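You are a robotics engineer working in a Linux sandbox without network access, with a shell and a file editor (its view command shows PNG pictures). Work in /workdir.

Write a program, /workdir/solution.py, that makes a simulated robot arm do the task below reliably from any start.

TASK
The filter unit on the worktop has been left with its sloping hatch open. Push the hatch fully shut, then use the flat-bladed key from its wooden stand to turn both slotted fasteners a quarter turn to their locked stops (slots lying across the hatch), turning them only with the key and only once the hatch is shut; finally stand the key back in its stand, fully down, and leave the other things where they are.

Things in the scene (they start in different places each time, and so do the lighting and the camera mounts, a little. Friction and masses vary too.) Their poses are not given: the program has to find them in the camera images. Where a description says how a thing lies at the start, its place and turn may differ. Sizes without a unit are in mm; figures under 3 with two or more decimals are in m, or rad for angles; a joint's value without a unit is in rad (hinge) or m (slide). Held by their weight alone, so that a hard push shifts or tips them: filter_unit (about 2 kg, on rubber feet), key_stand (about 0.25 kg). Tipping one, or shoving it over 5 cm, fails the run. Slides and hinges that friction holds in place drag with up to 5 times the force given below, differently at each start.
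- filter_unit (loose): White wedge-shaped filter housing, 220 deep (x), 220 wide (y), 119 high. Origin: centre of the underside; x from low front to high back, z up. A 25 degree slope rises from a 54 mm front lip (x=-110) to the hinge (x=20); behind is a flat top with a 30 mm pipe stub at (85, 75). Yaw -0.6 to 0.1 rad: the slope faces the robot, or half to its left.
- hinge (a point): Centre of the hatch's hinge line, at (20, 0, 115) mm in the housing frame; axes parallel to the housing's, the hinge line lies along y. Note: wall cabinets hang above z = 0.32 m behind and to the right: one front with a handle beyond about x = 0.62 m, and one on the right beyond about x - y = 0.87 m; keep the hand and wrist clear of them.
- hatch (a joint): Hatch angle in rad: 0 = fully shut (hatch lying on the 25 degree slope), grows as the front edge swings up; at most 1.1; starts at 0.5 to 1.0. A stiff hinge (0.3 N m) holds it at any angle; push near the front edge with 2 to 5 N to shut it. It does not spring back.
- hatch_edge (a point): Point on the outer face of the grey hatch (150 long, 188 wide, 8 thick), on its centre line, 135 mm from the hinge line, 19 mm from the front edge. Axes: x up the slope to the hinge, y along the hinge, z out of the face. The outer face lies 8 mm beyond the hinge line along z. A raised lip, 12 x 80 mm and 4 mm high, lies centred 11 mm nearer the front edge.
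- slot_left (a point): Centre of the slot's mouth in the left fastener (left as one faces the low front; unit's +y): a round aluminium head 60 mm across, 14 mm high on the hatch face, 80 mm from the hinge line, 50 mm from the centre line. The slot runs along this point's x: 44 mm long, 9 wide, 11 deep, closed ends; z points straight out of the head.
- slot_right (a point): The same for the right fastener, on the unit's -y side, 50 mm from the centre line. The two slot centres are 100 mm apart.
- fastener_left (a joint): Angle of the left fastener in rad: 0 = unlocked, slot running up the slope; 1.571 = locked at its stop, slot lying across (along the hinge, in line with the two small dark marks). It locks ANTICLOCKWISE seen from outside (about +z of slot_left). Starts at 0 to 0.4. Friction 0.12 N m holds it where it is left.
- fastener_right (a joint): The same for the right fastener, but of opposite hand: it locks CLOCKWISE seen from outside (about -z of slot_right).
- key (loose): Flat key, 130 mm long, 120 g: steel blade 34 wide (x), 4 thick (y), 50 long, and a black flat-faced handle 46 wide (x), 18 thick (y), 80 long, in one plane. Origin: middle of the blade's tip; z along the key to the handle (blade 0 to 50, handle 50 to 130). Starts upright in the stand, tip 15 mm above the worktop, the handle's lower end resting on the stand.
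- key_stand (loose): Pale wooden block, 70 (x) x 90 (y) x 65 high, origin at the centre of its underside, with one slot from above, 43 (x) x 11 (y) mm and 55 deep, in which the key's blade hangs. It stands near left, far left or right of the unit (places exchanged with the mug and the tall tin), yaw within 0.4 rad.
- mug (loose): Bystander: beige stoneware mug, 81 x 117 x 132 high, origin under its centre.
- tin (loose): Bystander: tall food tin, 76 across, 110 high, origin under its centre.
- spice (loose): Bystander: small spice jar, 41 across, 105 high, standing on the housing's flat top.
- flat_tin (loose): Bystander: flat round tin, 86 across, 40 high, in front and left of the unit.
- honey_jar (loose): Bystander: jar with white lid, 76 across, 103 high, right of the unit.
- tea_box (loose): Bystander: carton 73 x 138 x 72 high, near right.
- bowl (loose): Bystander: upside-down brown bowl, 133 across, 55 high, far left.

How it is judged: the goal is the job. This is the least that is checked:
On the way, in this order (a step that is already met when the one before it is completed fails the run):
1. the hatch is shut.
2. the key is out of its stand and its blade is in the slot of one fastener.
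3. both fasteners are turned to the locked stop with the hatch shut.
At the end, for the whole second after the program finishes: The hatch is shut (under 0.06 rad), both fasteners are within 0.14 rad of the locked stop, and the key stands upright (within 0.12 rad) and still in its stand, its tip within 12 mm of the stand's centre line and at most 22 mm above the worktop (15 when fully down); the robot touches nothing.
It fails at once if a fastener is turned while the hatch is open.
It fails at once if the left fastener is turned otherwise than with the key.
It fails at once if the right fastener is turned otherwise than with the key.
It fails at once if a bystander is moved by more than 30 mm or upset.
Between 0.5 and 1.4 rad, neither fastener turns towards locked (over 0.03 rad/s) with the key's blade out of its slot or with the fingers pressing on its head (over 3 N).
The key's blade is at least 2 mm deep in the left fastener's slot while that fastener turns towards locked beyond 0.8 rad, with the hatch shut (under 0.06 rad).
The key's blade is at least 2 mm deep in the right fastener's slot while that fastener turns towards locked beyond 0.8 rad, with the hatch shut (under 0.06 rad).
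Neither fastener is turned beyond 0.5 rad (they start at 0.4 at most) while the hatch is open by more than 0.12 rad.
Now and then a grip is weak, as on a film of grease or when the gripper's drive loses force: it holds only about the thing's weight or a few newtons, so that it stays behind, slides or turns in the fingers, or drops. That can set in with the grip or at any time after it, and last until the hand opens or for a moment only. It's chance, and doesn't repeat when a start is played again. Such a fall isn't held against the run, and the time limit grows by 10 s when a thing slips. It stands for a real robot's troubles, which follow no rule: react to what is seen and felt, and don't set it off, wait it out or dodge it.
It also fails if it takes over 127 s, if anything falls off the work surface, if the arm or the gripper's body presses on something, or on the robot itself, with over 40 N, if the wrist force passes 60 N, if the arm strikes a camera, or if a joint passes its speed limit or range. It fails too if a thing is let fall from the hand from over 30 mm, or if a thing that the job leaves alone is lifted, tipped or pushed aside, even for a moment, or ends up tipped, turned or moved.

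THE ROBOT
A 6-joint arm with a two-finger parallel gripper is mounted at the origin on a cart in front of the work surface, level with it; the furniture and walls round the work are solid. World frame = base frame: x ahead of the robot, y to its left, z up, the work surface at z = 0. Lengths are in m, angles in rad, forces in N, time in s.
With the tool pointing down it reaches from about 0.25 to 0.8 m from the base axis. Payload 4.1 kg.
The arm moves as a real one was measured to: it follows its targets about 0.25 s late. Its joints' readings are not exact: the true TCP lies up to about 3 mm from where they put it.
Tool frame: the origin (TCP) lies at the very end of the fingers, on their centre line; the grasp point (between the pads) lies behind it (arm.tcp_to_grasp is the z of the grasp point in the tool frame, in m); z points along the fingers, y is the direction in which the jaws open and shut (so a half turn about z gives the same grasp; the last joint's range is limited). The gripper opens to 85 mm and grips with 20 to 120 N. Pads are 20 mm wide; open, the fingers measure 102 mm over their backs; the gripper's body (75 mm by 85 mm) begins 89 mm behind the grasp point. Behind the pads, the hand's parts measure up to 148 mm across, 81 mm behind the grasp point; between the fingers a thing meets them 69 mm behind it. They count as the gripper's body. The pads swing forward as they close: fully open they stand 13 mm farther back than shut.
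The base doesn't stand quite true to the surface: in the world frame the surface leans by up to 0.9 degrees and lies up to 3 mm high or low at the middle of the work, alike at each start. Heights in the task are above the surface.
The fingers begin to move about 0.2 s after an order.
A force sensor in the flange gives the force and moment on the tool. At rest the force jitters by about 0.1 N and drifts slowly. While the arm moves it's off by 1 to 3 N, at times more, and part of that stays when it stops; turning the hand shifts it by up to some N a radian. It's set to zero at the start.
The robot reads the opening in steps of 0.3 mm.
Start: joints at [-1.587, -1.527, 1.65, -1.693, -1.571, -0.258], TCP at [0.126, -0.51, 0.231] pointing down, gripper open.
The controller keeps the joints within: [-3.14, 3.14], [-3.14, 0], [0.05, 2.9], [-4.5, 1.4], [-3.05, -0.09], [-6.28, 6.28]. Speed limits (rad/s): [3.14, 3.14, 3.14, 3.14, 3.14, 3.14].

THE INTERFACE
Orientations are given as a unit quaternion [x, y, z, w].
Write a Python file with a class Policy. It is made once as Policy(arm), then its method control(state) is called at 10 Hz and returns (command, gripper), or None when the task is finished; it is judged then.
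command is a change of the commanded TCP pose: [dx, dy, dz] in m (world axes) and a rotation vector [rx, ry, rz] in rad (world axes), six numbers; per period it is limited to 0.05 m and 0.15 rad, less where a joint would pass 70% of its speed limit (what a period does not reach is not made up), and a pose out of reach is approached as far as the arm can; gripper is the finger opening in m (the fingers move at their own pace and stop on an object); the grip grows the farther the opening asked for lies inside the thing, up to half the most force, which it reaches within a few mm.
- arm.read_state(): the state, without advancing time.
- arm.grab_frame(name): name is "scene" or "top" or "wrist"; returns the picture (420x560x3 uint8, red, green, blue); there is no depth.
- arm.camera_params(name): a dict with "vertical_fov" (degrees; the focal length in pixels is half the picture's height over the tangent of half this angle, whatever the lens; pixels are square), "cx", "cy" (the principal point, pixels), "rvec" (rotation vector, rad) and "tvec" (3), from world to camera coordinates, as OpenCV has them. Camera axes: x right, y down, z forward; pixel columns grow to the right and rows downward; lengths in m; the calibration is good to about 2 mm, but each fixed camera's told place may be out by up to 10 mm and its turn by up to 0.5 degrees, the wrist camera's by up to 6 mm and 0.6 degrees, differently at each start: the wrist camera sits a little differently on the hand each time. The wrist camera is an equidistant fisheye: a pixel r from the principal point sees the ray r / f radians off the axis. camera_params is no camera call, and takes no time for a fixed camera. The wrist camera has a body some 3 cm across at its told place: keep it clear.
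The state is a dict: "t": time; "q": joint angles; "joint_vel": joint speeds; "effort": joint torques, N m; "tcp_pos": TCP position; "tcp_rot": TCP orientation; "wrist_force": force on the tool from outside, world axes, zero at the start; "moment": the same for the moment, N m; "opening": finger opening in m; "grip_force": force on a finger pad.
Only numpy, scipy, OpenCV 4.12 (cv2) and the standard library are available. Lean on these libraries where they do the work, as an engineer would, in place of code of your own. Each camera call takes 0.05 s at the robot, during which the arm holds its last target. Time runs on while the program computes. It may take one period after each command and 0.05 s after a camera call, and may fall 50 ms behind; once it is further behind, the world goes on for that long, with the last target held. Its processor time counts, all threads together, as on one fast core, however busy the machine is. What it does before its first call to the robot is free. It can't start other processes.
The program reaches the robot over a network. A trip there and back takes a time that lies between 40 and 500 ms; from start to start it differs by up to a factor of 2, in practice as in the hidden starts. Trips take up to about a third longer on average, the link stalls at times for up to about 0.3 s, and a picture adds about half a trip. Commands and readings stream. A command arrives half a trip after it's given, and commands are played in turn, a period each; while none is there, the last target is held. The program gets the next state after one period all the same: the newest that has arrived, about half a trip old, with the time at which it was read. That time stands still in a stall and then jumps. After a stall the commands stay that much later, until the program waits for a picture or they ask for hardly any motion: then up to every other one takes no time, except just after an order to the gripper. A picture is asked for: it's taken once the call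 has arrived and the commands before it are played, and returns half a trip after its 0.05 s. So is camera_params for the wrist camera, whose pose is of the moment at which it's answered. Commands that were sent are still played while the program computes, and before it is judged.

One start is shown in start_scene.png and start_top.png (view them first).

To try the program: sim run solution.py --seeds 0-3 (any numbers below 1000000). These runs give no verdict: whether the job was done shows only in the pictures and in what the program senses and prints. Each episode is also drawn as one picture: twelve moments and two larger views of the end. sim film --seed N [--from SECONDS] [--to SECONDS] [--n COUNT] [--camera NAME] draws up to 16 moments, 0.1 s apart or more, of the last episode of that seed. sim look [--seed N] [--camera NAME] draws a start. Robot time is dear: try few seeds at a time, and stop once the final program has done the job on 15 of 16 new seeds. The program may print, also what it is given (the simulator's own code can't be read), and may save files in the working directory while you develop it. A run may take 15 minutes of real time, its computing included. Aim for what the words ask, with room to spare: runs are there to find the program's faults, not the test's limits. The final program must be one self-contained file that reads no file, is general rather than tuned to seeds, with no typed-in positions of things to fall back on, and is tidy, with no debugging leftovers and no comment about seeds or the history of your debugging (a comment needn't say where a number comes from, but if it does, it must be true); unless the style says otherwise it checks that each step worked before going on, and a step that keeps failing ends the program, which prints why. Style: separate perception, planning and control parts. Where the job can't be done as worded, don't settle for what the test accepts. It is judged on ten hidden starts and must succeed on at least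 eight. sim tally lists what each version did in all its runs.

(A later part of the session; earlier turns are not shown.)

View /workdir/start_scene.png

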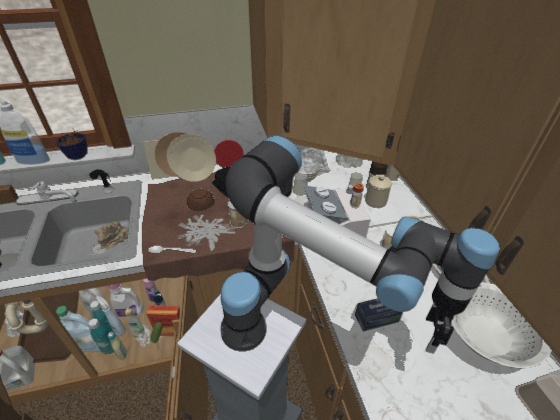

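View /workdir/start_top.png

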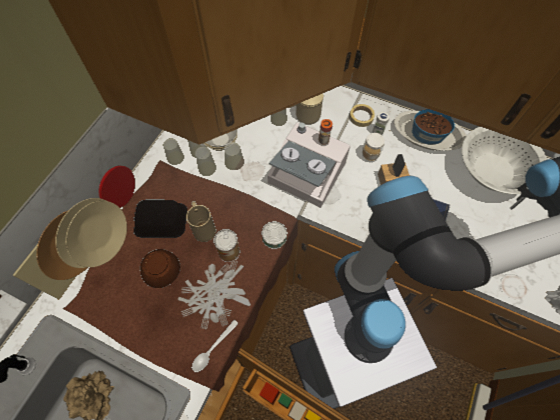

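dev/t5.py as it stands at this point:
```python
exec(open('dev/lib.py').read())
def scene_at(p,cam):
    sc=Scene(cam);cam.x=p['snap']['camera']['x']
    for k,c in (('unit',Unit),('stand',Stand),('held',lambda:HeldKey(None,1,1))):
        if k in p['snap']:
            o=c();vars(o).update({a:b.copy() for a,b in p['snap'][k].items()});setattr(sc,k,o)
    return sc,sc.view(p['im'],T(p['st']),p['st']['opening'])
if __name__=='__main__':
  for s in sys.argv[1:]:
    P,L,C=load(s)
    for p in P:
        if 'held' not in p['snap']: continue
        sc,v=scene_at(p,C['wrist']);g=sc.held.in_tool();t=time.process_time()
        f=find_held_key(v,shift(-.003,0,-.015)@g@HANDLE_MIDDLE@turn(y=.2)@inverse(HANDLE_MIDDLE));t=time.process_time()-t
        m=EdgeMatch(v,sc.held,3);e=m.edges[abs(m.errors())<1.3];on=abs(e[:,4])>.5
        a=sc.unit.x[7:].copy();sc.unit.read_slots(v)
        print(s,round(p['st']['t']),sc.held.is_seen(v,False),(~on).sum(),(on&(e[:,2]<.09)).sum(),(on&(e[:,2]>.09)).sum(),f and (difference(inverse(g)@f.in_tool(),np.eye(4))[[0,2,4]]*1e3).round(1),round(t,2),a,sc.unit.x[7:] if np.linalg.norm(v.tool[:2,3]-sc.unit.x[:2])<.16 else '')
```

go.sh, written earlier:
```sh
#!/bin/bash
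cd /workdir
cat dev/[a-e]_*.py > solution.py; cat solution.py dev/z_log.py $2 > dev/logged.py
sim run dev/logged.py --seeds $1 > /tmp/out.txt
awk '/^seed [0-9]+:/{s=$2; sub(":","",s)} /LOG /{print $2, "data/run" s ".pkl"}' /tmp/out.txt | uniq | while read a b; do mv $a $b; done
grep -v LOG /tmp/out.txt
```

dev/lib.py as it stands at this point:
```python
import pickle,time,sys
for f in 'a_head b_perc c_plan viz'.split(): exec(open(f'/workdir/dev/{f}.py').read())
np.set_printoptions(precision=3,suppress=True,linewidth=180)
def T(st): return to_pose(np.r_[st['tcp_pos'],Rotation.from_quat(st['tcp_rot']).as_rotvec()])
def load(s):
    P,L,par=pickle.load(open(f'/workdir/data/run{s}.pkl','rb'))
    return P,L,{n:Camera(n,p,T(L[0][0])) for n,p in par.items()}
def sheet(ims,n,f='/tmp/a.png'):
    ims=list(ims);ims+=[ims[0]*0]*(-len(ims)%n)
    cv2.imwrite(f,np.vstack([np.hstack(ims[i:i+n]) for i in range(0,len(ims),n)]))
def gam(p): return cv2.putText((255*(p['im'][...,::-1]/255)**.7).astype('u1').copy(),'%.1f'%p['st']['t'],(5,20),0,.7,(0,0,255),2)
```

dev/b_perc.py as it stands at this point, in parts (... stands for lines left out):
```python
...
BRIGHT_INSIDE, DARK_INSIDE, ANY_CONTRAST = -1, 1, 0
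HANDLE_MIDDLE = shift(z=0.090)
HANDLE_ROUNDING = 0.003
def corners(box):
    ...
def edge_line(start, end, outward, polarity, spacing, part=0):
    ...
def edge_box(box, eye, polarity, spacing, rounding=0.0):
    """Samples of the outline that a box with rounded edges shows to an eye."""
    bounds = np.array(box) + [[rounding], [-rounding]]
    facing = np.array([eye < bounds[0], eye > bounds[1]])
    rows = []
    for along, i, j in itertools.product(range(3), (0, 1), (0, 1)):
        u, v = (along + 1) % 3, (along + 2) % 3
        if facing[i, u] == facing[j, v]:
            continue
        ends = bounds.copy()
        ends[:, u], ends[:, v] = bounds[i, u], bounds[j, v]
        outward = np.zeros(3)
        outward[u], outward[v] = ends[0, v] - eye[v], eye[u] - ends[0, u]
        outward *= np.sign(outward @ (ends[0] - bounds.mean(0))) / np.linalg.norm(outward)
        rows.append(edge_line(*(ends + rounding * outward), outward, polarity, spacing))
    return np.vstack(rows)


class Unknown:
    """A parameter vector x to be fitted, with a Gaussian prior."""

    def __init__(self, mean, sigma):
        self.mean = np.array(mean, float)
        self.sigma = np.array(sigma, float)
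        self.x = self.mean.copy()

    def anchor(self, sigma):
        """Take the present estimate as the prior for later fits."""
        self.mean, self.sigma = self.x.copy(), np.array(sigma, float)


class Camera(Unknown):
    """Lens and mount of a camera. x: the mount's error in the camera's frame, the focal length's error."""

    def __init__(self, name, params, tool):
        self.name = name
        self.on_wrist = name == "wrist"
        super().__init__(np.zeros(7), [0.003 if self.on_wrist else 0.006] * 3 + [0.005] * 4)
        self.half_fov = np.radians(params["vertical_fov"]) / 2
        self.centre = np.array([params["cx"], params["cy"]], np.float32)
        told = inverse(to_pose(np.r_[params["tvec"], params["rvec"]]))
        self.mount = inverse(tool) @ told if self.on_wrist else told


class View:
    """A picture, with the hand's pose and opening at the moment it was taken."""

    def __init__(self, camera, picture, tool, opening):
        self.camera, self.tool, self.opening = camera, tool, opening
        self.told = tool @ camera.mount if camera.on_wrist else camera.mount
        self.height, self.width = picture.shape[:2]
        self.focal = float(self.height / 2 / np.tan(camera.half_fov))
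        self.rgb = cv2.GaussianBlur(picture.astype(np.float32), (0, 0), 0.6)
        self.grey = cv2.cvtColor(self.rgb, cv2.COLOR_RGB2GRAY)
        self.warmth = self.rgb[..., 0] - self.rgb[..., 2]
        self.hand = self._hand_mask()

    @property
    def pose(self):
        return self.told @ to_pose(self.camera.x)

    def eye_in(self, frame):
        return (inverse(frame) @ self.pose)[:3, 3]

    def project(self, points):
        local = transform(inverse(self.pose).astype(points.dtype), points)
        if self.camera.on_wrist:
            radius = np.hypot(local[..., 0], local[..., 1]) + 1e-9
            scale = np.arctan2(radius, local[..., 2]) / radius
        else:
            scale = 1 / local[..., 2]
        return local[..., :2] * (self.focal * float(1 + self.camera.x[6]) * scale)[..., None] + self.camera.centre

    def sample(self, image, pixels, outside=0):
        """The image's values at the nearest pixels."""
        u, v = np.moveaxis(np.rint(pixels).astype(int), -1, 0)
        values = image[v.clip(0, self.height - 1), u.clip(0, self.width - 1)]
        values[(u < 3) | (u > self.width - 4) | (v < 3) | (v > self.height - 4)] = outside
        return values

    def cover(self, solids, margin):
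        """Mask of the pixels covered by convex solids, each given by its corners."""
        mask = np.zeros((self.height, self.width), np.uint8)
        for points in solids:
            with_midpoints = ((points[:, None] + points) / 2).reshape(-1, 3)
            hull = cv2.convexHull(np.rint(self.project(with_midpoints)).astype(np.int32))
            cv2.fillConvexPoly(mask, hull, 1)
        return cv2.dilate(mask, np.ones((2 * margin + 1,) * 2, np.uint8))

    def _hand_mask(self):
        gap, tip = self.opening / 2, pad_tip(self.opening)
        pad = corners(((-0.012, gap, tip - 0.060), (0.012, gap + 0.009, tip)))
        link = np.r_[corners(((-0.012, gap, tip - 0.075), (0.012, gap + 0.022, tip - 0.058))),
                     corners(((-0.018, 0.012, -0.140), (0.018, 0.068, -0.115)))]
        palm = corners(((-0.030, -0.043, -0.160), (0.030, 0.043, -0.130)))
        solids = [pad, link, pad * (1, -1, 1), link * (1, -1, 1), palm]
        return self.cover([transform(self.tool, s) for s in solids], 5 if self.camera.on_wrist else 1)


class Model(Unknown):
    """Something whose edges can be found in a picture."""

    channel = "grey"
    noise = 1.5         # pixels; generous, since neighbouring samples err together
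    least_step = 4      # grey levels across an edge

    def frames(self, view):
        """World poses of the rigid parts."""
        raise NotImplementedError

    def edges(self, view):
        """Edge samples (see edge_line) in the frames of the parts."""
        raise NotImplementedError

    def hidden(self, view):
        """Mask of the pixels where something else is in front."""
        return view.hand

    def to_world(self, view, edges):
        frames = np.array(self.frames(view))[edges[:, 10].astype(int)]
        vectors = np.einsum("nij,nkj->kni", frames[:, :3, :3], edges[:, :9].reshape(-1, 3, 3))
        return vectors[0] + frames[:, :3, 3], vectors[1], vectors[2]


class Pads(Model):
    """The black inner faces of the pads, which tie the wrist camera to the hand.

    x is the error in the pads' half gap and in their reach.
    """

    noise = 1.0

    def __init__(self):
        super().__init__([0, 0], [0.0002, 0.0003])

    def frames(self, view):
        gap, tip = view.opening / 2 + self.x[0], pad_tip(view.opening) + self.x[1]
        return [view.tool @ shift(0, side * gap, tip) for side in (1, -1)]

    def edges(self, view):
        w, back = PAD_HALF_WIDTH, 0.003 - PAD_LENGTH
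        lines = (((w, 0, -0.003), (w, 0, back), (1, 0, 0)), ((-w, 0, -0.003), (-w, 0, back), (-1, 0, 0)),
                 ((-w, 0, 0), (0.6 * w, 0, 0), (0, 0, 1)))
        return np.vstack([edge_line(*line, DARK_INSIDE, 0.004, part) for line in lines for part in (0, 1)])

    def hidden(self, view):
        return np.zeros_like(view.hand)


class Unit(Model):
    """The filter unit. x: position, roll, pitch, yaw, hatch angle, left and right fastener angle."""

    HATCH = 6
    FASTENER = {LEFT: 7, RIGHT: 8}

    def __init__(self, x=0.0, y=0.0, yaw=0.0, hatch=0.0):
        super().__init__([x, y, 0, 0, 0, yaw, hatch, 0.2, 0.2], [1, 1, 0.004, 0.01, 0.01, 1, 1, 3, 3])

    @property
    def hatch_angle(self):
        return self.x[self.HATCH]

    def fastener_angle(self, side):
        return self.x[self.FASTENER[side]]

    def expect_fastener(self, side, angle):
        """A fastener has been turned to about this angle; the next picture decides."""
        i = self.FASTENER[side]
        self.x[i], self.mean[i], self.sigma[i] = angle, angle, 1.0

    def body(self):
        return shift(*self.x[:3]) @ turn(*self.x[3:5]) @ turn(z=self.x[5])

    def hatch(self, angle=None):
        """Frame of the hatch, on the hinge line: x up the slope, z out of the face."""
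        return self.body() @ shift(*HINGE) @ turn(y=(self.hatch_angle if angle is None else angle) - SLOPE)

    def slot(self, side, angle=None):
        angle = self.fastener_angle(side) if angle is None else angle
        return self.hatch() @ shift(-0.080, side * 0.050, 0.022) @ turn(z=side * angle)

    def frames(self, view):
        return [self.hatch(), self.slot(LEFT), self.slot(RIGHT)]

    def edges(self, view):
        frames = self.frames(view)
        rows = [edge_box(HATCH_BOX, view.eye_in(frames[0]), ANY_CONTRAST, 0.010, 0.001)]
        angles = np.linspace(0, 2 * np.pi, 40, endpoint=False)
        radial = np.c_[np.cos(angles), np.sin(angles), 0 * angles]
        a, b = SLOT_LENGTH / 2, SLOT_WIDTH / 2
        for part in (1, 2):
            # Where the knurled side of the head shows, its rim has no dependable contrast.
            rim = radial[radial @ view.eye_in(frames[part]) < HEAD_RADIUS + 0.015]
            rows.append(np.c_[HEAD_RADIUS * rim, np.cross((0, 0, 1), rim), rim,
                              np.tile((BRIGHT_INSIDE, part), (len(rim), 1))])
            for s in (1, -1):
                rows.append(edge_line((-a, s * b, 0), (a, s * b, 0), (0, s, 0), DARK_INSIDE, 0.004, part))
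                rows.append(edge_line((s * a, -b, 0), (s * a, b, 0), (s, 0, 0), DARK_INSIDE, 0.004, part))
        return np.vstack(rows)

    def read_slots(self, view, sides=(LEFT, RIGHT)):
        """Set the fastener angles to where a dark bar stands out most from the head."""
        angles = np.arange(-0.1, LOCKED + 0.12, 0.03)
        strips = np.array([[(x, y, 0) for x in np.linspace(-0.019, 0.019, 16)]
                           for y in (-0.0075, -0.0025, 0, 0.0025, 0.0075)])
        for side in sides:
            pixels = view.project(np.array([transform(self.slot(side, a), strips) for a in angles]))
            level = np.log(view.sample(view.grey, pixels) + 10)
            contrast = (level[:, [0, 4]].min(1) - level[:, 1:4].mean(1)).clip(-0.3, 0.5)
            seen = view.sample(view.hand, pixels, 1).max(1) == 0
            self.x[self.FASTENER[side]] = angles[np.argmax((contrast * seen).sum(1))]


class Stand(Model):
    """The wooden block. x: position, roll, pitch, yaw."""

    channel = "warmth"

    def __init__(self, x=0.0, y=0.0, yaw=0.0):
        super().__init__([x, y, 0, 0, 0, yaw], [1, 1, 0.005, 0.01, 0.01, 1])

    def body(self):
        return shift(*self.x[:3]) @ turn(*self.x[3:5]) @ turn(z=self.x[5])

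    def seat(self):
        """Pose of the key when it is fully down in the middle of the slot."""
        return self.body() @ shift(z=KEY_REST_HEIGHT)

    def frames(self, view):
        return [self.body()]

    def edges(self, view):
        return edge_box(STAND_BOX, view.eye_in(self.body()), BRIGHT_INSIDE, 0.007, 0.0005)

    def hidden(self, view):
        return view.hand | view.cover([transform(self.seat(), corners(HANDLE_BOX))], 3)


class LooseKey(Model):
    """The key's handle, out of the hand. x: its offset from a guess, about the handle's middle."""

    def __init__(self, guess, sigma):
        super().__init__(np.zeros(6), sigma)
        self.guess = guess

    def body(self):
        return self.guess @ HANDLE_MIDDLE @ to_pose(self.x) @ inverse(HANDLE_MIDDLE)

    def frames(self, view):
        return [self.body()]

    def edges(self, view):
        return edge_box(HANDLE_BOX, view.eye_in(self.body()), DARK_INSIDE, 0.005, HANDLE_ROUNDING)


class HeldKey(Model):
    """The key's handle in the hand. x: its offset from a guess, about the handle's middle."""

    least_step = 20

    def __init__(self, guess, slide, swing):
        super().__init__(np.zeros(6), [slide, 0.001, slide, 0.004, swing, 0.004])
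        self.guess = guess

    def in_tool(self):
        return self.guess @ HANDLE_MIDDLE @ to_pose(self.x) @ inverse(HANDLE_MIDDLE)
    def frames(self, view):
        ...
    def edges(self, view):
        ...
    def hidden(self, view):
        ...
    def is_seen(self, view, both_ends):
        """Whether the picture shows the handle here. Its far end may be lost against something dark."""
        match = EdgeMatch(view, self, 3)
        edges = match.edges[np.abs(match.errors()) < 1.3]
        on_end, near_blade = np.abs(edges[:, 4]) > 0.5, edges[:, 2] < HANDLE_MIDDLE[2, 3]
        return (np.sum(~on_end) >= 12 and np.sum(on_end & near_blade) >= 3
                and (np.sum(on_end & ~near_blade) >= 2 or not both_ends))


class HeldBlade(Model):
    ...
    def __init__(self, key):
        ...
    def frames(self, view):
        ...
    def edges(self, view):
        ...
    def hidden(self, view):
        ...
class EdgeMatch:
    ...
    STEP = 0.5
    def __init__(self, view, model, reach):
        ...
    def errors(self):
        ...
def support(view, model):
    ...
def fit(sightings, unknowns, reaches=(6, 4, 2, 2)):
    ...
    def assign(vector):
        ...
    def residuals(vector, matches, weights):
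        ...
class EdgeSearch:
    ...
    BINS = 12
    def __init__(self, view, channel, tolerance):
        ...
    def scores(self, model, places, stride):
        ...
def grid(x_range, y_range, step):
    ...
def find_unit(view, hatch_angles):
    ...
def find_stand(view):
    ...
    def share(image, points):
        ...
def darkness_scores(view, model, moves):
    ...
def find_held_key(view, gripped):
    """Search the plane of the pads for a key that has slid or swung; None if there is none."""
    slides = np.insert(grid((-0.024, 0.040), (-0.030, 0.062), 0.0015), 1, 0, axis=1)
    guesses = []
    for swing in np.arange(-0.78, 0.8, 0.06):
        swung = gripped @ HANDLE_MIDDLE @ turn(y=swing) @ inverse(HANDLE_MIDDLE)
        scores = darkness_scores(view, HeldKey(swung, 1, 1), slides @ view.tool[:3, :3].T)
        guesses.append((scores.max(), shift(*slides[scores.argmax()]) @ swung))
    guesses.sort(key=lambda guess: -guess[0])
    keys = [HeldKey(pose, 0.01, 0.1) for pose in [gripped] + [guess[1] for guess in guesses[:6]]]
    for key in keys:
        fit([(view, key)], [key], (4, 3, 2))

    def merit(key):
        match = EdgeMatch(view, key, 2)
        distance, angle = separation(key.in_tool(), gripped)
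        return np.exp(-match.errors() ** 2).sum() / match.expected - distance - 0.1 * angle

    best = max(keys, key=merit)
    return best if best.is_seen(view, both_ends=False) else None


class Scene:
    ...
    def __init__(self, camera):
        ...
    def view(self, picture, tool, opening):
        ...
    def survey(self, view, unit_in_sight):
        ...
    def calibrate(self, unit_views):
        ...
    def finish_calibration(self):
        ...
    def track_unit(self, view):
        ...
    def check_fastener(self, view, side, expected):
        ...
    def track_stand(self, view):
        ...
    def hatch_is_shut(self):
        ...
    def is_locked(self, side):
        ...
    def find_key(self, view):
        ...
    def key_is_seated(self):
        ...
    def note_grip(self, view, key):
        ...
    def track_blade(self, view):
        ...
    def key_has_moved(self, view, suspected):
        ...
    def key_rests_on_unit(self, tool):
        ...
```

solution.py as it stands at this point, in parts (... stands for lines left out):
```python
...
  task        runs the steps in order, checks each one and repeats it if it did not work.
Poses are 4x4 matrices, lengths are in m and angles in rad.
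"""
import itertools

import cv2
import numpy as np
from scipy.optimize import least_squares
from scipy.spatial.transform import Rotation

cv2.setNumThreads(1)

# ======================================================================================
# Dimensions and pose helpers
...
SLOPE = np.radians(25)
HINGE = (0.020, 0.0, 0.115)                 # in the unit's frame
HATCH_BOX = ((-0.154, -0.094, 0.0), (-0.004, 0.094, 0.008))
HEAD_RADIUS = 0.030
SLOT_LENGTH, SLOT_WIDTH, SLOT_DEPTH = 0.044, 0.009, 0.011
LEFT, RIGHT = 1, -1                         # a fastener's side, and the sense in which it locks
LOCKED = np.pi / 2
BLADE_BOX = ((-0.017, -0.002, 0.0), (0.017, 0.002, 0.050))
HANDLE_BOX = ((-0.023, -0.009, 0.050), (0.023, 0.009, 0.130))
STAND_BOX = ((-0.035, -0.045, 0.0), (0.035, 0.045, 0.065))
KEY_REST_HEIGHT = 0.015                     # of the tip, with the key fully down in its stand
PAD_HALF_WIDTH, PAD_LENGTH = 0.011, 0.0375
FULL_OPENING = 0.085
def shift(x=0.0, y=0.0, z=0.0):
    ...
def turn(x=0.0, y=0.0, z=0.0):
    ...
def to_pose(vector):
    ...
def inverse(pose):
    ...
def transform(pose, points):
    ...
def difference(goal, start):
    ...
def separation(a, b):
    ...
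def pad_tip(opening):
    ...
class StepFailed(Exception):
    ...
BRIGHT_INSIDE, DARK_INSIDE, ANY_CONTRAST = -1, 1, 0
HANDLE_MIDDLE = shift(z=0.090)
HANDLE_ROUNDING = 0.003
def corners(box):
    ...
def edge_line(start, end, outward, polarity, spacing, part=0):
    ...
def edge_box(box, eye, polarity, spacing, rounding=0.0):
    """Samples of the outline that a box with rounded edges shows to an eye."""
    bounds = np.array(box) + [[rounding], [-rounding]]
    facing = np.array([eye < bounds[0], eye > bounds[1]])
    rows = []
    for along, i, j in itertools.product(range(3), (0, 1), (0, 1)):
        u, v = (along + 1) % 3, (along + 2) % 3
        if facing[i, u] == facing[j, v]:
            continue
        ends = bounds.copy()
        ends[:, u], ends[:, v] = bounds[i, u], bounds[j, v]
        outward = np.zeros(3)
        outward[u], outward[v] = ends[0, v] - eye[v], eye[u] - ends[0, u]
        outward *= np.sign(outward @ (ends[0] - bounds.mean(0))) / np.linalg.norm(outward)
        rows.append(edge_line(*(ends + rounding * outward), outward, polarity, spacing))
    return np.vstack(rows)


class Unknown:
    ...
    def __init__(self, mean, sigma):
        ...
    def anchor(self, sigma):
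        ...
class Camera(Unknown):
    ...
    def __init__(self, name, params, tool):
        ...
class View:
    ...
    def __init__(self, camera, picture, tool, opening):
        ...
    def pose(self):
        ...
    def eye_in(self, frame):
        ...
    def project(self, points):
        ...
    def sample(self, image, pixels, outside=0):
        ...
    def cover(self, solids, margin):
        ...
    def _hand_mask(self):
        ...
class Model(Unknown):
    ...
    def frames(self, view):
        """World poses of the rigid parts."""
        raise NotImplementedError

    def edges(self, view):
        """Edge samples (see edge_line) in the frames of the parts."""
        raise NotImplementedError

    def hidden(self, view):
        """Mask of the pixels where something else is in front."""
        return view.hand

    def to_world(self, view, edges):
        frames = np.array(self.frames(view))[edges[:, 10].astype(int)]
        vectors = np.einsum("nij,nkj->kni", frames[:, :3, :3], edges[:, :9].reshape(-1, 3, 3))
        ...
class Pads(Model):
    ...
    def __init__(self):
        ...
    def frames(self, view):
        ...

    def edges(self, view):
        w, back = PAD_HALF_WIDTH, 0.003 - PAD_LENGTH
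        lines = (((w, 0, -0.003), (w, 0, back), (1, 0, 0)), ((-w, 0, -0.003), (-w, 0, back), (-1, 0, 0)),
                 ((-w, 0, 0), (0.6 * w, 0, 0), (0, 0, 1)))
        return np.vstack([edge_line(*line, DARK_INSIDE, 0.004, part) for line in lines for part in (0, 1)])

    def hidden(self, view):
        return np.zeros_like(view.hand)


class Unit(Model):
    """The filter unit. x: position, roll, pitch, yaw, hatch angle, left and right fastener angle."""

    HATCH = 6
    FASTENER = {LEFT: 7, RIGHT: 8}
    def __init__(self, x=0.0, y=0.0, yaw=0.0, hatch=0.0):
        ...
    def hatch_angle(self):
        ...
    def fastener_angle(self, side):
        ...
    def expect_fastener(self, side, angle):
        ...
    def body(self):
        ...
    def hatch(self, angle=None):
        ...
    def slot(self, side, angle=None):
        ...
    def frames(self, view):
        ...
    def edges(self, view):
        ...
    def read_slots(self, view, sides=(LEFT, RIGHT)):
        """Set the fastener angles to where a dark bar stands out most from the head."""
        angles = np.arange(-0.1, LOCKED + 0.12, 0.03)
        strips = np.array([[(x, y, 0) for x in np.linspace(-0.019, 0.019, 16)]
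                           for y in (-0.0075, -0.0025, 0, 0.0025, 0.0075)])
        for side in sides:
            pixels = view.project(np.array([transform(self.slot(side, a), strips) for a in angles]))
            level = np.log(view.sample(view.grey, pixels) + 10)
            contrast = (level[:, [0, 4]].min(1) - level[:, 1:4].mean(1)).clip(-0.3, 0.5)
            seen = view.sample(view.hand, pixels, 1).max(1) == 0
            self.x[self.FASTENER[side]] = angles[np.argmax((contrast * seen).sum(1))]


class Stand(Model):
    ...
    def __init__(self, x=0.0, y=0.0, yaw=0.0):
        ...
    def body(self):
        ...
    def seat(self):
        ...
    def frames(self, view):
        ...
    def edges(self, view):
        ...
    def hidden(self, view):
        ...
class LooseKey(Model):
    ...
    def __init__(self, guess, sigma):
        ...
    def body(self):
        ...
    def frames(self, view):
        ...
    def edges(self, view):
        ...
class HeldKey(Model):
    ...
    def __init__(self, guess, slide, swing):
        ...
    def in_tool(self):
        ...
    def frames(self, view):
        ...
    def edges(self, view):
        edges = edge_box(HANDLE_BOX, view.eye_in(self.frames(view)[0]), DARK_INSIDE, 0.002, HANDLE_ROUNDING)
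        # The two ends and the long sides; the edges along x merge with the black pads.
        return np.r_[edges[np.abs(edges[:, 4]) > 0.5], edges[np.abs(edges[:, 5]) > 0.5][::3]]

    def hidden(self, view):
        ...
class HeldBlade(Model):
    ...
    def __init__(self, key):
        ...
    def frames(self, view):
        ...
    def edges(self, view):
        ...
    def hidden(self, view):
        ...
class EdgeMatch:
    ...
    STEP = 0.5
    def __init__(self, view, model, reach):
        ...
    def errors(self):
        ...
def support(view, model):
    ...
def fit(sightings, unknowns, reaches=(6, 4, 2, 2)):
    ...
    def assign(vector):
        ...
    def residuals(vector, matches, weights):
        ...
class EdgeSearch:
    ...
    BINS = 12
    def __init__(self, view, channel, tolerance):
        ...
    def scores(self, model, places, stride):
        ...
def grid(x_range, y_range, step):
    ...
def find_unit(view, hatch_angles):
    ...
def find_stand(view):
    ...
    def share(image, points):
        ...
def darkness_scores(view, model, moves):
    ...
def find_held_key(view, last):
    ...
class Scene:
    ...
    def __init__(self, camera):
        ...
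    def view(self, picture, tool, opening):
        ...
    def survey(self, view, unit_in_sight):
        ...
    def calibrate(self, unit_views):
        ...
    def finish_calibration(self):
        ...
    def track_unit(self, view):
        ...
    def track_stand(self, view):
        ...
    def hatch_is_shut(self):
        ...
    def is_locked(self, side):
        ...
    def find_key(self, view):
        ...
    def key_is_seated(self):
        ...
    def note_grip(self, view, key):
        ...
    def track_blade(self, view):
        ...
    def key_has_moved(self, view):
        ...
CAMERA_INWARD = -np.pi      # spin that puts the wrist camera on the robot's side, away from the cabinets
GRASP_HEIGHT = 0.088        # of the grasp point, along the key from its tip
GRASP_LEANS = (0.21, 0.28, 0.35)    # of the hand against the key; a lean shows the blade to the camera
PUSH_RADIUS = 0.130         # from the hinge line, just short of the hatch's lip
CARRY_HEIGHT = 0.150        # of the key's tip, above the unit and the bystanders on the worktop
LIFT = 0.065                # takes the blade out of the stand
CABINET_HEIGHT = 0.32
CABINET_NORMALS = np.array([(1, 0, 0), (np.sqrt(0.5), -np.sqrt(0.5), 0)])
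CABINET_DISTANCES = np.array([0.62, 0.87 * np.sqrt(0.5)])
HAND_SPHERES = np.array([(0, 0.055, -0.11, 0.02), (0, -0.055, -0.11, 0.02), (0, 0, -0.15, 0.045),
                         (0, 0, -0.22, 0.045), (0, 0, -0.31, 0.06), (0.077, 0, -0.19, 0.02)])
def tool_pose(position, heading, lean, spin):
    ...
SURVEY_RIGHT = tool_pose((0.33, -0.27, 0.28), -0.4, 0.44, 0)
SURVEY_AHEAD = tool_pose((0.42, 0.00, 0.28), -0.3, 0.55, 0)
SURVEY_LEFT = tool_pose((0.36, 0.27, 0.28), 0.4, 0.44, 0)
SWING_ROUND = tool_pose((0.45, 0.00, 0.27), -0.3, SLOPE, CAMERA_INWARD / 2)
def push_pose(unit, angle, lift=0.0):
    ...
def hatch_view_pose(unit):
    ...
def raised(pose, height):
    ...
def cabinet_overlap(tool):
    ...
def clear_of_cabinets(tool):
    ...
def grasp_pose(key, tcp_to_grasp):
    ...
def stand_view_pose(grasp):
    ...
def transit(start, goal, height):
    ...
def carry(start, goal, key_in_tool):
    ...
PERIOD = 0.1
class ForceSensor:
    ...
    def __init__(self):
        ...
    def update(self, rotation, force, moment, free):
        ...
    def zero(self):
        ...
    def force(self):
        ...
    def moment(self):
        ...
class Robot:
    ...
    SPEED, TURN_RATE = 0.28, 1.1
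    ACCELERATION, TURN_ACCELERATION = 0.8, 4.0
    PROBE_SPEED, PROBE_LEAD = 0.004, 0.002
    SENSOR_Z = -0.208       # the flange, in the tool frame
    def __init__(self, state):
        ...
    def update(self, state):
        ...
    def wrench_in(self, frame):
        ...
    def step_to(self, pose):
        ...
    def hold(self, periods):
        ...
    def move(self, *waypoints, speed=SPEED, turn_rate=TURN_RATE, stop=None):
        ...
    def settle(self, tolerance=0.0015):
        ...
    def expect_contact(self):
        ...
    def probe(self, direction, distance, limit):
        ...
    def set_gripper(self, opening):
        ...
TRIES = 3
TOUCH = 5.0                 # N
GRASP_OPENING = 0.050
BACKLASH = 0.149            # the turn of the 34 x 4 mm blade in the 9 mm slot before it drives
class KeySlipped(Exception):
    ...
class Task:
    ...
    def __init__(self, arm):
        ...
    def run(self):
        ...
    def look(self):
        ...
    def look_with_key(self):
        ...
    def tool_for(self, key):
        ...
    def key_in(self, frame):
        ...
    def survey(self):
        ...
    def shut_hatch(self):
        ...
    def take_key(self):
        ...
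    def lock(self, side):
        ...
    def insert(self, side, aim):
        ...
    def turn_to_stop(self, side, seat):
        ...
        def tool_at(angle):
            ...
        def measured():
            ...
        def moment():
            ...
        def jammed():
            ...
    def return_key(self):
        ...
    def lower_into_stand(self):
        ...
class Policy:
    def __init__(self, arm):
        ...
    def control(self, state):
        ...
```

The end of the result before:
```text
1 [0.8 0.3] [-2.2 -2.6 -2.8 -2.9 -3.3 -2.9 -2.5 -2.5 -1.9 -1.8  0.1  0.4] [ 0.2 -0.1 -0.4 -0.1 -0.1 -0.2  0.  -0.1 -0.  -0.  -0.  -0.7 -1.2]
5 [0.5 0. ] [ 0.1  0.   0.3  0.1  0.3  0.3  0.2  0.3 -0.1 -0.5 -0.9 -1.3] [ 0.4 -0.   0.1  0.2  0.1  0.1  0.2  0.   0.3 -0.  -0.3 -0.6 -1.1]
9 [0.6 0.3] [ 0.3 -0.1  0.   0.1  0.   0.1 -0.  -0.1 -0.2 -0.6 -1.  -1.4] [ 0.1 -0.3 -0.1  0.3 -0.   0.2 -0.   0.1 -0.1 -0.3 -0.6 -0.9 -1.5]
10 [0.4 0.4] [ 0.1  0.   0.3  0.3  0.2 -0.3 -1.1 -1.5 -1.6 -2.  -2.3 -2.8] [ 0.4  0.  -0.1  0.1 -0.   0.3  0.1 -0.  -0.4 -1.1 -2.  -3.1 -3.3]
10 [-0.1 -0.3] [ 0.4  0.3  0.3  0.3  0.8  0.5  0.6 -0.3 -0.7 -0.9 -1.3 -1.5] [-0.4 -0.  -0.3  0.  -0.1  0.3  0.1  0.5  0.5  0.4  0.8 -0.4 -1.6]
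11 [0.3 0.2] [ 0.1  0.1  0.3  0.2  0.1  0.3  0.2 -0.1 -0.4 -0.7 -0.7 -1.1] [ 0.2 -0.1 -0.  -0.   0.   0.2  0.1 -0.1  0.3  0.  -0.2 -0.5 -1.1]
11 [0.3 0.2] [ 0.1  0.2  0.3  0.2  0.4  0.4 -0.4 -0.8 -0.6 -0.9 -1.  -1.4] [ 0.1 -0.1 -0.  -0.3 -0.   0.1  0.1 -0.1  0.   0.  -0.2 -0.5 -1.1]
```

```bash
cd /workdir; cat > dev/ed.py <<'E'
class F:
    def __init__(s,n): s.n='/workdir/dev/'+n+'.py'; s.s=open(s.n).read()
    def sub(s,a,b):
        assert a in s.s,a
        s.s=s.s.replace(a,b); open(s.n,'w').write(s.s)
    def between(s,a,b,new):
        i=s.s.index(a);j=s.s.index(b,i) if b else len(s.s)
        s.s=s.s[:i]+new+s.s[j:]; open(s.n,'w').write(s.s)
E
python3 - <<'E'
exec(open('dev/ed.py').read())
f=F('b_perc')
f.sub("[eye < bounds[0], eye > bounds[1]]","[eye < box[0], eye > box[1]]")
f.between("        # The two ends and","\n    def hidden",'''        # The two ends, and the long sides as far as they do not merge with the black pads.
        x, _, z = transform(self.in_tool(), edges[:, :3]).T
        clear = (x > 0.021) | (z > -0.005) | (edges[:, 2] < 0.070)
        return np.r_[edges[np.abs(edges[:, 4]) > 0.5], edges[(np.abs(edges[:, 5]) > 0.5) & clear][::2]]
''')
f.sub("np.sum(~on_end) >= 12","len(edges) > 0.45 * match.expected")
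f.sub('''contrast = (level[:, [0, 4]].min(1) - level[:, 1:4].mean(1)).clip(-0.3, 0.5)''','''contrast = np.tanh(2 * (level[:, [0, 4]].min(1) - level[:, 1:4].mean(1)))''')
f.sub("angles[np.argmax((contrast * seen).sum(1))]","angles[np.argmax(gaussian_filter1d((contrast * seen).sum(1), 3))]")
f.sub("np.arange(-0.1, LOCKED + 0.12, 0.03)","np.arange(-0.3, LOCKED + 0.3, 0.03)")
f.sub("(-0.030, 0.062), 0.0015)","(-0.030, 0.062), 0.002)")
F('a_head').sub("from scipy.optimize","from scipy.ndimage import gaussian_filter1d\nfrom scipy.optimize")
E
OMP_NUM_THREADS=1 python3 dev/t5.py 1 5 9 10 11
```

```text
1 24 True 12 6 6 [  2.6   1.7 -46.8] 0.15 [0.293 0.157] 
1 27 True 12 6 6 [  1.7   1.1 -28.3] 0.15 [0.293 0.157] [0.3  0.12]
1 40 True 12 6 6 [ 0.6 -1.3  8.9] 0.15 [0.291 1.571] [0.3  1.56]
1 43 True 12 6 6 [  3.2   2.6 -61.5] 0.15 [0.292 1.576] [0.21 1.56]
1 55 True 12 5 6 [-34.3   5.2 557.8] 0.15 [1.571 1.571] [1.53 1.56]
1 59 True 12 6 6 [-34.6   5.6 559.3] 0.15 [1.573 1.573] 
1 63 True 10 6 6 [  2.3   3.  -57.3] 0.15 [1.573 1.573] 
5 27 True 12 6 6 [ 0.3 -1.6 13. ] 0.15 [0.156 0.163] 
5 31 True 12 6 6 [-33.8   3.2 569.3] 0.15 [0.156 0.163] [0.15 0.18]
5 45 True 12 6 6 [ 0.2 -1.7 17.1] 0.15 [0.156 1.571] [0.15 1.62]
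5 49 True 12 6 2 [-41.5  10.2 663. ] 0.15 [0.156 1.576] [0.12 1.56]
5 64 True 12 6 6 [-0.2 -1.9 21.2] 0.15 [1.571 1.573] [1.56 1.56]
5 67 True 12 6 6 [ 0.1 -1.5 15.5] 0.15 [1.547 1.56 ] 
5 73 True 11 6 6 [-0.3 -1.  12. ] 0.15 [1.547 1.56 ] 
9 28 True 10 6 6 [-35.2   6.  566.9] 0.16 [0.052 0.279] 
9 32 True 10 6 6 [-30.8   2.3 514.7] 0.15 [0.052 0.279] [0.06 0.27]
9 46 True 10 6 6 [-31.    2.7 515.5] 0.14 [0.053 1.571] [0.06 1.56]
9 50 True 10 6 6 [-30.9   2.4 515.6] 0.16 [0.055 1.57 ] [0.03 1.56]
9 65 True 10 5 6 [-35.2   6.  565.9] 0.16 [1.571 1.574] [1.53 1.56]
9 68 True 10 6 6 [-35.4   6.1 569.3] 0.15 [1.581 1.567] 
9 75 True 10 6 6 [-27.7   0.7 470.5] 0.15 [1.581 1.567] 
10 26 True 13 6 6 [-0.4 -0.8 17.8] 0.15 [0.106 0.332] 
10 30 False 13 0 0 [-6.7 -1.9 82.2] 0.14 [0.106 0.332] [0.12 0.39]
10 33 True 18 6 6 [-10.7  -3.  194.3] 0.16 [0.106 0.332] 
10 38 True 16 6 6 [-11.7  -1.  198.3] 0.15 [0.106 0.332] 
10 49 True 13 6 6 [-0.6 -0.6 16.6] 0.15 [0.106 0.332] 
10 52 False 6 0 0 [-18.7  -2.  118.1] 0.15 [0.106 0.332] [0.12 0.33]
10 56 True 25 6 6 [-12.3   0.1 189.3] 0.2 [0.106 0.332] 
10 61 True 22 6 6 [-4.5 -0.3 73.4] 0.18 [0.106 0.332] 
10 74 True 13 6 6 [-0.5 -0.8 18. ] 0.15 [0.106 0.332] 
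10 77 True 13 6 6 [ 0.1 -0.8 12.4] 0.15 [0.106 0.332] [0.12 0.39]
10 90 True 13 6 0 [-4.  -1.6 81.8] 0.15 [0.105 1.571] [0.12 1.56]
10 94 True 13 6 6 [-0.1 -0.8 14. ] 0.16 [0.106 1.602] [-0.    1.59]
10 107 True 13 6 6 [  1.6   0.1 -20.1] 0.15 [1.571 1.575] [1.5  1.59]
10 110 True 13 6 6 [-0.3 -0.7 14.1] 0.15 [1.567 1.574] 
10 115 True 13 6 6 [-0.5 -0.7 17. ] 0.15 [1.567 1.574] 
11 27 True 12 6 6 [-0.7 -1.9 29.3] 0.15 [0.111 0.19 ] 
11 30 True 12 6 6 [-0.9 -2.  34. ] 0.16 [0.111 0.19 ] [0.12 0.18]
11 44 True 12 6 6 [-0.3 -1.5 20. ] 0.16 [0.11  1.571] [0.09 1.56]
11 47 True 12 6 4 [-0.1 -1.6 18.1] 0.15 [0.108 1.546] [0.09 1.56]
11 61 True 12 6 6 [ 0.1 -1.5 14.5] 0.15 [1.571 1.573] [1.5  1.59]
11 64 True 12 6 6 [-0.8 -2.1 33.3] 0.15 [1.567 1.582] 
11 70 True 11 6 6 [-0.8 -1.9 31.6] 0.15 [1.567 1.582]
```

```bash
cd /workdir; python3 - <<'E'
exec(open('dev/ed.py').read())
f=F('b_perc')
f.between("        # The two ends, and","\n    def hidden",'''        ends, sides = edges[np.abs(edges[:, 4]) > 0.5], edges[np.abs(edges[:, 5]) > 0.5][::2]
        # Where a pad's black rim shows beyond a side, the dark outline is the pad's.
        eye, points = view.eye_in(view.tool), transform(self.in_tool(), sides[:, :3])
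        scale = (eye[0] - points[:, 0]) / (eye[0] - PAD_HALF_WIDTH)
        rim = eye[1] + scale * (np.sign(points[:, 1]) * self.PAD_RIM - eye[1])
        merged = (np.abs(rim) > np.abs(points[:, 1])) & (points[:, 2] - eye[2] < -scale * eye[2])
        sides[merged, 1] += (rim - points[:, 1])[merged]
        return np.r_[ends, sides]
''')
f.sub("    least_step = 20\n","    least_step = 20\n    PAD_RIM = 0.0095    # tool y of the pads' black rims while they hold the key\n")
E
OMP_NUM_THREADS=1 python3 dev/t5.py 1 5 9 10 11 12 | cut -c1-60
```

```text
1 24 True 37 6 6 [  2.    0.5 -26.3] 0.3 [0.293 0.157] 
1 27 True 37 6 6 [  1.9   0.8 -27. ] 0.3 [0.293 0.157] [0.3 
1 40 True 37 6 6 [  1.9   0.7 -26.9] 0.28 [0.291 1.571] [0.3
1 43 True 37 6 6 [  2.1   0.5 -27.6] 0.29 [0.292 1.576] [0.2
1 55 True 37 5 6 [  2.1   0.4 -28.3] 0.27 [1.571 1.571] [1.5
1 59 True 37 6 6 [  1.9   0.6 -26.7] 0.28 [1.573 1.573] 
1 63 True 37 6 6 [  1.1   0.9 -22.9] 0.28 [1.573 1.573] 
5 27 True 37 6 6 [ 0.8 -0.7 -1.3] 0.34 [0.156 0.163] 
5 31 True 37 6 6 [ 0.6 -0.8  2.7] 0.26 [0.156 0.163] [0.15 0
5 45 True 37 6 6 [ 0.8 -0.8  0.9] 0.26 [0.156 1.571] [0.15 1
5 49 True 37 6 2 [ 1.  -1.1 -1.4] 0.25 [0.156 1.576] [0.12 1
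5 64 True 37 6 6 [ 0.7 -0.7 -0.2] 0.26 [1.571 1.573] [1.56 1
5 67 True 37 6 6 [ 0.6 -0.7  1.6] 0.29 [1.547 1.56 ] 
5 73 True 37 6 6 [ 0.3 -0.2 -2.6] 0.28 [1.547 1.56 ] 
9 28 True 37 6 6 [  1.2  -0.1 -12.7] 0.24 [0.052 0.279] 
9 32 True 37 6 6 [  1.3  -0.1 -13.2] 0.24 [0.052 0.279] [0.0
9 46 True 37 6 6 [ 1.  -0.  -9.5] 0.24 [0.053 1.571] [0.06 1
9 50 True 37 6 6 [  1.1  -0.2 -10.3] 0.24 [0.055 1.57 ] [0.0
9 65 True 37 5 6 [-0.6 -2.2 31.5] 0.26 [1.571 1.574] [1.53 1
9 68 True 37 6 6 [  11.8   -7.6 -123.8] 0.24 [1.581 1.567] 
9 75 True 37 6 6 [  2.    1.2 -34.2] 0.24 [1.581 1.567] 
10 26 True 37 6 6 [  1.    0.3 -16. ] 0.25 [0.106 0.332] 
10 30 False 36 0 0 [-4.9 -1.4 49.3] 0.25 [0.106 0.332] [0.12
10 33 True 37 6 6 [-1.4 -1.4 33.7] 0.25 [0.106 0.332] 
10 38 True 37 6 6 [  2.2   0.3 -28. ] 0.25 [0.106 0.332] 
10 49 True 37 6 6 [  2.1   1.1 -42.3] 0.25 [0.106 0.332] 
10 52 False 25 0 0 [-20.1  -1.9 135.5] 0.25 [0.106 0.332] [0
10 56 True 37 6 6 [-3.7 -0.7 61.9] 0.24 [0.106 0.332] 
10 61 True 37 6 6 [  1.6  -0.2 -15.6] 0.24 [0.106 0.332] 
10 74 True 36 6 6 [ 0.3 -0.4  2.8] 0.24 [0.106 0.332] 
10 77 True 36 6 6 [ 0.9 -0.3 -4.9] 0.25 [0.106 0.332] [0.12 
10 90 True 36 6 0 [  4.1   0.2 -57.8] 0.26 [0.105 1.571] [0.
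10 94 True 36 6 6 [ 0.6 -0.4 -0.6] 0.25 [0.106 1.602] [-0.  
10 107 True 36 6 6 [ 0.7 -0.3 -3.3] 0.26 [1.571 1.575] [1.5 
10 110 True 36 6 6 [ 0.4 -0.4  0.2] 0.26 [1.567 1.574] 
10 115 True 36 6 6 [ 0.2 -0.4  3.3] 0.25 [1.567 1.574] 
11 27 True 37 6 6 [  0.9   0.1 -10.6] 0.25 [0.111 0.19 ] 
11 30 True 37 6 6 [ 0.7  0.2 -8.1] 0.27 [0.111 0.19 ] [0.12 
11 44 True 37 6 6 [  1.3   0.7 -22.2] 0.27 [0.11  1.571] [0.
11 47 True 37 6 4 [  1.   -0.1 -11.3] 0.27 [0.108 1.546] [0.
11 61 True 37 6 6 [ 1.  -0.3 -9.4] 0.27 [1.571 1.573] [1.5  
11 64 True 37 6 6 [ 0.9 -0.  -9.8] 0.26 [1.567 1.582] 
11 70 True 37 6 6 [  1.    0.4 -15.7] 0.27 [1.567 1.582] 
12 28 True 37 6 6 [ 0.9 -0.2 -6.8] 0.26 [0.277 0.127] 
12 32 True 37 6 6 [ 0.1 -0.2  4.5] 0.27 [0.277 0.127] [0.27 
12 42 True 37 6 6 [ 0.1 -0.2  4.5] 0.27 [ 0.278 -0.027] [0.2
12 44 True 37 6 6 [ 0.1 -0.2  4.5] 0.27 [0.276 0.099] [0.27 
12 54 True 37 6 6 [ 0.2 -0.2  3.9] 0.27 [ 0.277 -0.055] [0.2
12 55 True 37 6 6 [ 0.1 -0.2  5.3] 0.28 [0.277 0.096] [0.27 
12 65 True 37 6 6 [ 0.6  0.3 -5.9] 0.27 [ 0.278 -0.058] [0.2
12 67 True 37 6 6 [ 0.1 -0.1  4.2] 0.26 [0.277 0.098] [0.27 
12 82 True 37 6 6 [ 0.4 -0.8  4. ] 0.26 [0.278 1.571] [0.27 
12 86 True 37 6 6 [ 0.7 -0.7 -0.4] 0.25 [0.278 1.574] [0.24 
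12 100 True 37 6 6 [ 0.5 -1.8 11.3] 0.26 [1.571 1.577] [1.53
12 104 True 37 6 6 [ 0.9 -0.3 -6.6] 0.27 [1.565 1.572] 
12 109 True 37 6 6 [ 0.5 -0.1 -4.4] 0.27 [1.565 1.572]
```

```bash
cd /workdir; dev/go.sh 7-8 | cut -c1-220;  dev/go.sh 34-35 | cut -c1-220
```

```text
seed 7: ran (75.98 s, 1.23 s of it while the program computed)
  peaks (forces smoothed over 0.04 s; joint_speed as a share of its limit): {'wrist_N': 26.24, 'joint_speed': 0.49}
  printed:
      . 6.3 unit [ 0.5758 -0.0602 -0.0012 -0.0084  0.0041 -0.4411  0.9677  0.0299  0.205 ] stand [ 0.4248 -0.2131  0.003   0.0012 -0.0031 -0.1664] 0.9464
      . 18.7 shut [-6.7168  1.8727  5.4133] [-0.0016  0.0003 -0.0011]
      . 21.3 unit [ 0.5794 -0.0603 -0.0003 -0.0087  0.0041 -0.4446  0.0082  0.0498  0.2064] 0.7458 0.0082
      . 23.9 unit [ 0.5784 -0.0588  0.0021 -0.0029  0.0009 -0.4368 -0.0089  0.0404  0.208 ] stand [ 0.4275 -0.2129  0.0039 -0.0014 -0.0062 -0.1758] cam [ 0.0014  0.0012  0.0007  0.0104 -0.0025  0.0067  0.0011] [0. 0.]
      . 27.2 grip [ 0.0017  0.0001 -0.0015 -0.0014 -0.0008 -0.    ] 0.0169 59.8983 [ 0.0273 -0.4026  2.243 ]
      . 32.2 hover [ 0.5782 -0.0587  0.0018 -0.0027  0.0008 -0.4384 -0.0121  0.0377  0.2074] 0.8286
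      . 41.9 turn 0.3713 0.6369 1.7794 [-0.7833  0.6403  3.1606] 0.0169 60.1567
      . 44.5 after [ 0.5779 -0.0598  0.0017 -0.0033  0.0009 -0.4438 -0.018   0.0383  1.6002] 0.8816
      . 47.9 hover [ 0.5784 -0.0597  0.0018 -0.003   0.001  -0.4399 -0.0106  0.0342  1.5715] 0.8849
      . 58.1 turn 0.4401 0.7155 1.7938 [-3.3989  0.8336  1.6737] 0.0169 60.3936
      . 60.7 after [ 0.5786 -0.0584  0.0016 -0.0028  0.0006 -0.4378 -0.02    1.5885  1.5798] 0.8903
      . 64.1 tip [ 0.0175 -0.0001  0.0697] [ 0.0005  0.     -0.0005 -0.0009  0.0089 -0.    ] stand [ 0.4283 -0.213   0.0014 -0.0015 -0.0061 -0.1831] 1.0
      . 71.6 down [-3.4631  3.4139 14.5322] [ 0.0006 -0.0003 -0.0007]
      . 74.5 final [-0.0007  0.0041  1.     -0.0007 -0.0005 -0.0005]
    done: hatch shut, both fasteners locked, key in its stand
      . peaks [(19, 20), (72, 28)] q [-1.6 -2.3  1.6 -2.9 -1.9 -4.8] [-0.1 -1.5  2.5 -1.7 -1.2 -0. ]
seed 8: ran (68.68 s, 1.23 s of it while the program computed)
  peaks (forces smoothed over 0.04 s; joint_speed as a share of its limit): {'wrist_N': 22.54, 'joint_speed': 0.4}
  printed:
      . 5.8 unit [ 0.5662 -0.0049 -0.0028 -0.0071  0.0053 -0.6074  0.4866  0.2427  0.1235] stand [ 0.3498 -0.2563  0.0017 -0.0046 -0.0019 -0.3888] 0.9701
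      . 15.1 shut [-6.3372  2.6102  6.935 ] [-0.0016  0.0004 -0.0028]
      . 17.6 unit [ 0.5682 -0.0048 -0.0003 -0.0093  0.0064 -0.6095 -0.0103  0.2418  0.1188] 0.8833 -0.0104
      . 20.5 unit [ 0.5674 -0.0043  0.0011 -0.0056  0.0037 -0.6104 -0.0111  0.2436  0.118 ] stand [ 0.351  -0.2548  0.003  -0.0045 -0.0051 -0.3935] cam [ 0.0017 -0.0005  0.0005  0.0066 -0.0032 -0.0017  0.0024] [0. 0.]
      . 23.5 grip [ 0.0018  0.0002 -0.0013 -0.0015 -0.0008 -0.0001] 0.0169 59.971 [0.2107 0.3312 1.9154]
      . 28.6 hover [ 0.568  -0.0039  0.0008 -0.0052  0.0034 -0.6053 -0.014   0.2415  0.115 ] 0.9197
      . 37.6 turn 0.5006 0.7367 1.7859 [-2.2908 -2.4495  2.8891] 0.0169 60.6351
      . 39.8 after [ 0.5669 -0.005   0.0008 -0.0059  0.0037 -0.6076 -0.0168  0.2425  1.5953] 0.9267
      . 43.4 hover [ 0.5676 -0.0047  0.0009 -0.0058  0.0039 -0.6063 -0.0108  0.2392  1.5843] 0.963
      . 52.1 turn 0.0625 0.3687 1.7674 [-3.8706  0.8685  0.7497] 0.0169 59.6755
      . 54.4 after [ 0.5674 -0.0031  0.0007 -0.0054  0.0033 -0.6051 -0.0183  1.573   1.5801] 0.8774
      . 57.7 tip [0.0173 0.     0.0696] [ 0.0006  0.0001 -0.0007 -0.001   0.0098  0.    ] stand [ 0.3517 -0.2551  0.0007 -0.0044 -0.0051 -0.399 ] 1.0
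      . 64.5 down [-1.8811  1.911  10.2016] [ 0.0003 -0.0001 -0.0008]
      . 67.2 final [-0.0007 -0.0012  1.     -0.0005 -0.0001 -0.0008]
    done: hatch shut, both fasteners locked, key in its stand
      . peaks [(15, 19), (65, 22)] q [-1.6 -2.3  1.6 -2.8 -2.1 -4.4] [ 0.2 -1.5  2.4 -1.7 -1.2 -0. ]
seed 7 drawn, picture: /workdir/pics/film_23_7.png
seed 8 drawn, picture: /workdir/pics/film_23_8.png
2 run
seed 34: ran (78.94 s, 1.45 s of it while the program computed)
  peaks (forces smoothed over 0.04 s; joint_speed as a share of its limit): {'wrist_N': 33.6, 'joint_speed': 0.35}
  printed:
      . 5.5 unit [ 0.5915 -0.0974  0.0001 -0.0078  0.0039 -0.4577  0.8906  0.0046  0.2554] stand [ 0.3349 -0.3861  0.0021 -0.0023 -0.0044 -0.3656] 0.9345
      . 15.6 shut [-17.082    5.7585  16.578 ] [-0.0006  0.0001 -0.001 ]
      . 18.1 unit [ 0.5934 -0.0968  0.0013 -0.0093  0.0043 -0.4606 -0.0152  0.008   0.2494] 0.8659 -0.0154
      . 21.0 unit [ 0.5931 -0.0951  0.0019  0.     -0.0004 -0.452  -0.0059  0.0026  0.2553] stand [ 0.3361 -0.3852  0.0032 -0.0024 -0.006  -0.3729] cam [ 0.0023 -0.0024 -0.0005  0.0057 -0.0046  0.0023  0.0032] [0. 0.]
    no firm grip on the key; gripping again
      . 25.6 grip [ 0.0017  0.0001 -0.0008 -0.0013 -0.0008 -0.0001] 0.0169 60.038 [ 0.6972 -0.0622  1.708 ]
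      . 27.0 moved False True [-0.208   0.0013 -0.9781  0.0169 -0.      0.0686] 0.0172 40.8323
    the grip has gone weak; taking a new grip
      . 30.4 down [-0.1611  1.5408  4.1982] [ 0.0003 -0.0001 -0.0045]
      . 33.0 final [-0.0008  0.      1.     -0.0013 -0.     -0.0009]
      . 35.7 grip [ 0.001   0.0001  0.0005 -0.0014 -0.0005 -0.    ] 0.0169 59.5729 [0.4822 0.5663 2.1122]
      . 40.6 hover [ 0.5927 -0.0951  0.0017  0.     -0.0003 -0.4525 -0.0047  0.0043  0.2577] 0.8696
      . 48.9 turn 0.2076 0.4764 1.7736 [-2.0208 -0.5063  3.5385] 0.0169 59.765
      . 51.0 after [ 0.5925 -0.0963  0.0015 -0.0006 -0.0004 -0.4569 -0.0175  0.0066  1.5735] 0.9545
      . 54.1 hover [ 0.5933 -0.0958  0.0015 -0.0002 -0.0003 -0.4528 -0.0091 -0.0021  1.5714] 0.9231
      . 63.0 turn 0.3786 0.5951 1.782 [-4.3595  2.0506  1.3973] 0.0169 59.6772
      . 65.1 after [ 0.5932 -0.0945  0.0013 -0.0001 -0.0007 -0.4535 -0.0196  1.5709  1.5702] 0.9811
      . 68.4 tip [ 0.018  -0.0001  0.0667] [ 0.0001  0.0001  0.0003 -0.0007  0.0095  0.    ] stand [ 0.3367 -0.3854  0.0012 -0.0023 -0.0059 -0.3787] 1.0
      . 74.6 down [-1.0489  2.4541 12.5014] [ 0.0004 -0.0002  0.0001]
      . 77.5 final [-0.001   0.0008  1.     -0.0006 -0.0003 -0.0008]
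    done: hatch shut, both fasteners locked, key in its stand
      . peaks [(16, 33), (75, 23)] q [-1.6 -2.3  1.6 -2.9 -1.9 -4.9] [-0.2 -1.5  2.4 -1.7 -1.2 -0. ]
seed 35: ran (107.14 s, 1.63 s of it while the program computed)
  peaks (forces smoothed over 0.04 s; joint_speed as a share of its limit): {'wrist_N': 21.16, 'joint_speed': 0.56}
  printed:
      . 6.3 unit [ 0.5968  0.0501 -0.003   0.0024 -0.0019 -0.8021  0.9272 -0.0217  0.3702] stand [ 0.5363 -0.2582  0.0032 -0.003  -0.0032 -0.0103] 0.8364
      . 16.9 shut [-6.5098  2.62    7.1855] [-0.0015  0.0004 -0.0031]
      . 19.5 unit [ 0.5961  0.0482  0.0001  0.0051 -0.0053 -0.7892 -0.0077  0.0127  0.3601] 0.8045 -0.0078
      . 23.0 unit [ 0.5956  0.049   0.0004  0.0034 -0.0036 -0.7907  0.0013  0.0088  0.3646] stand [ 0.5373 -0.2605  0.0043 -0.0052 -0.0058 -0.0147] cam [-0.0022 -0.001  -0.0047  0.0071  0.004   0.0076  0.002 ] [0. 0.]
      . 26.4 grip [ 0.001   0.0002 -0.0004 -0.0008  0.0002 -0.    ] 0.0169 60.2168 [-0.5687  0.0308  1.5491]
      . 32.5 moved True False [-0.1933  0.0016 -0.9811  0.0155  0.      0.0693] 0.0169 59.8487
    the key has slipped; taking a new grip
      . 36.5 tip [ 0.0171 -0.      0.0699] [ 0.0008  0.     -0.0009 -0.0009  0.0247  0.    ] stand [ 0.5375 -0.2607  0.003  -0.0053 -0.0058 -0.0163] 1.0
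      . 49.2 down [-2.0791  1.9795 11.22  ] [ 0.0005 -0.0003 -0.0018]
      . 52.2 final [-0.001   0.003   1.     -0.0012 -0.0006 -0.001 ]
      . 55.3 grip [ 0.0013  0.0001 -0.0001 -0.001  -0.0003 -0.    ] 0.0169 60.0047 [ 0.269  -0.2583  1.9788]
      . 61.3 hover [ 0.596   0.0483  0.0001  0.0035 -0.004  -0.7976 -0.0056  0.0112  0.3611] 0.8643
      . 70.8 turn 0.0061 0.2419 1.7653 [-2.072  -1.1473  0.4658] 0.0169 59.7464
      . 73.4 after [ 0.5948  0.0477 -0.      0.0029 -0.0036 -0.8024 -0.0109  0.0129  1.5718] 0.8618
      . 77.1 hover [ 0.5956  0.0471  0.0002  0.0032 -0.0035 -0.8029 -0.0018  0.0051  1.5713] 0.8759
      . 87.7 turn 0.4871 0.75 1.7956 [-6.2139  1.9655  0.1145] 0.0169 60.1212
      . 90.1 after [ 0.5957  0.0479 -0.      0.003  -0.0037 -0.8015 -0.0116  1.5769  1.5615] 0.879
      . 94.2 tip [ 0.0179 -0.      0.0684] [ 0.0006  0.     -0.0007 -0.001   0.0123  0.    ] stand [ 0.5379 -0.2607  0.002  -0.0053 -0.0058 -0.0197] 1.0
      . 102.4 down [-2.1423  1.6665 11.1704] [ 0.0005 -0.0003 -0.0008]
      . 105.6 final [-0.0003  0.0027  1.     -0.0008 -0.0006 -0.0006]
    done: hatch shut, both fasteners locked, key in its stand
      . peaks [(12, 9), (17, 17), (50, 21), (103, 21)] q [-1.6 -2.3  1.6 -2.6 -2.2 -4.1] [ 0.3 -1.4  2.2 -1.7 -1.2 -0. ]
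seed 34 drawn, picture: /workdir/pics/film_25_34.png
seed 35 drawn, picture: /workdir/pics/film_25_35.png
2 run
```

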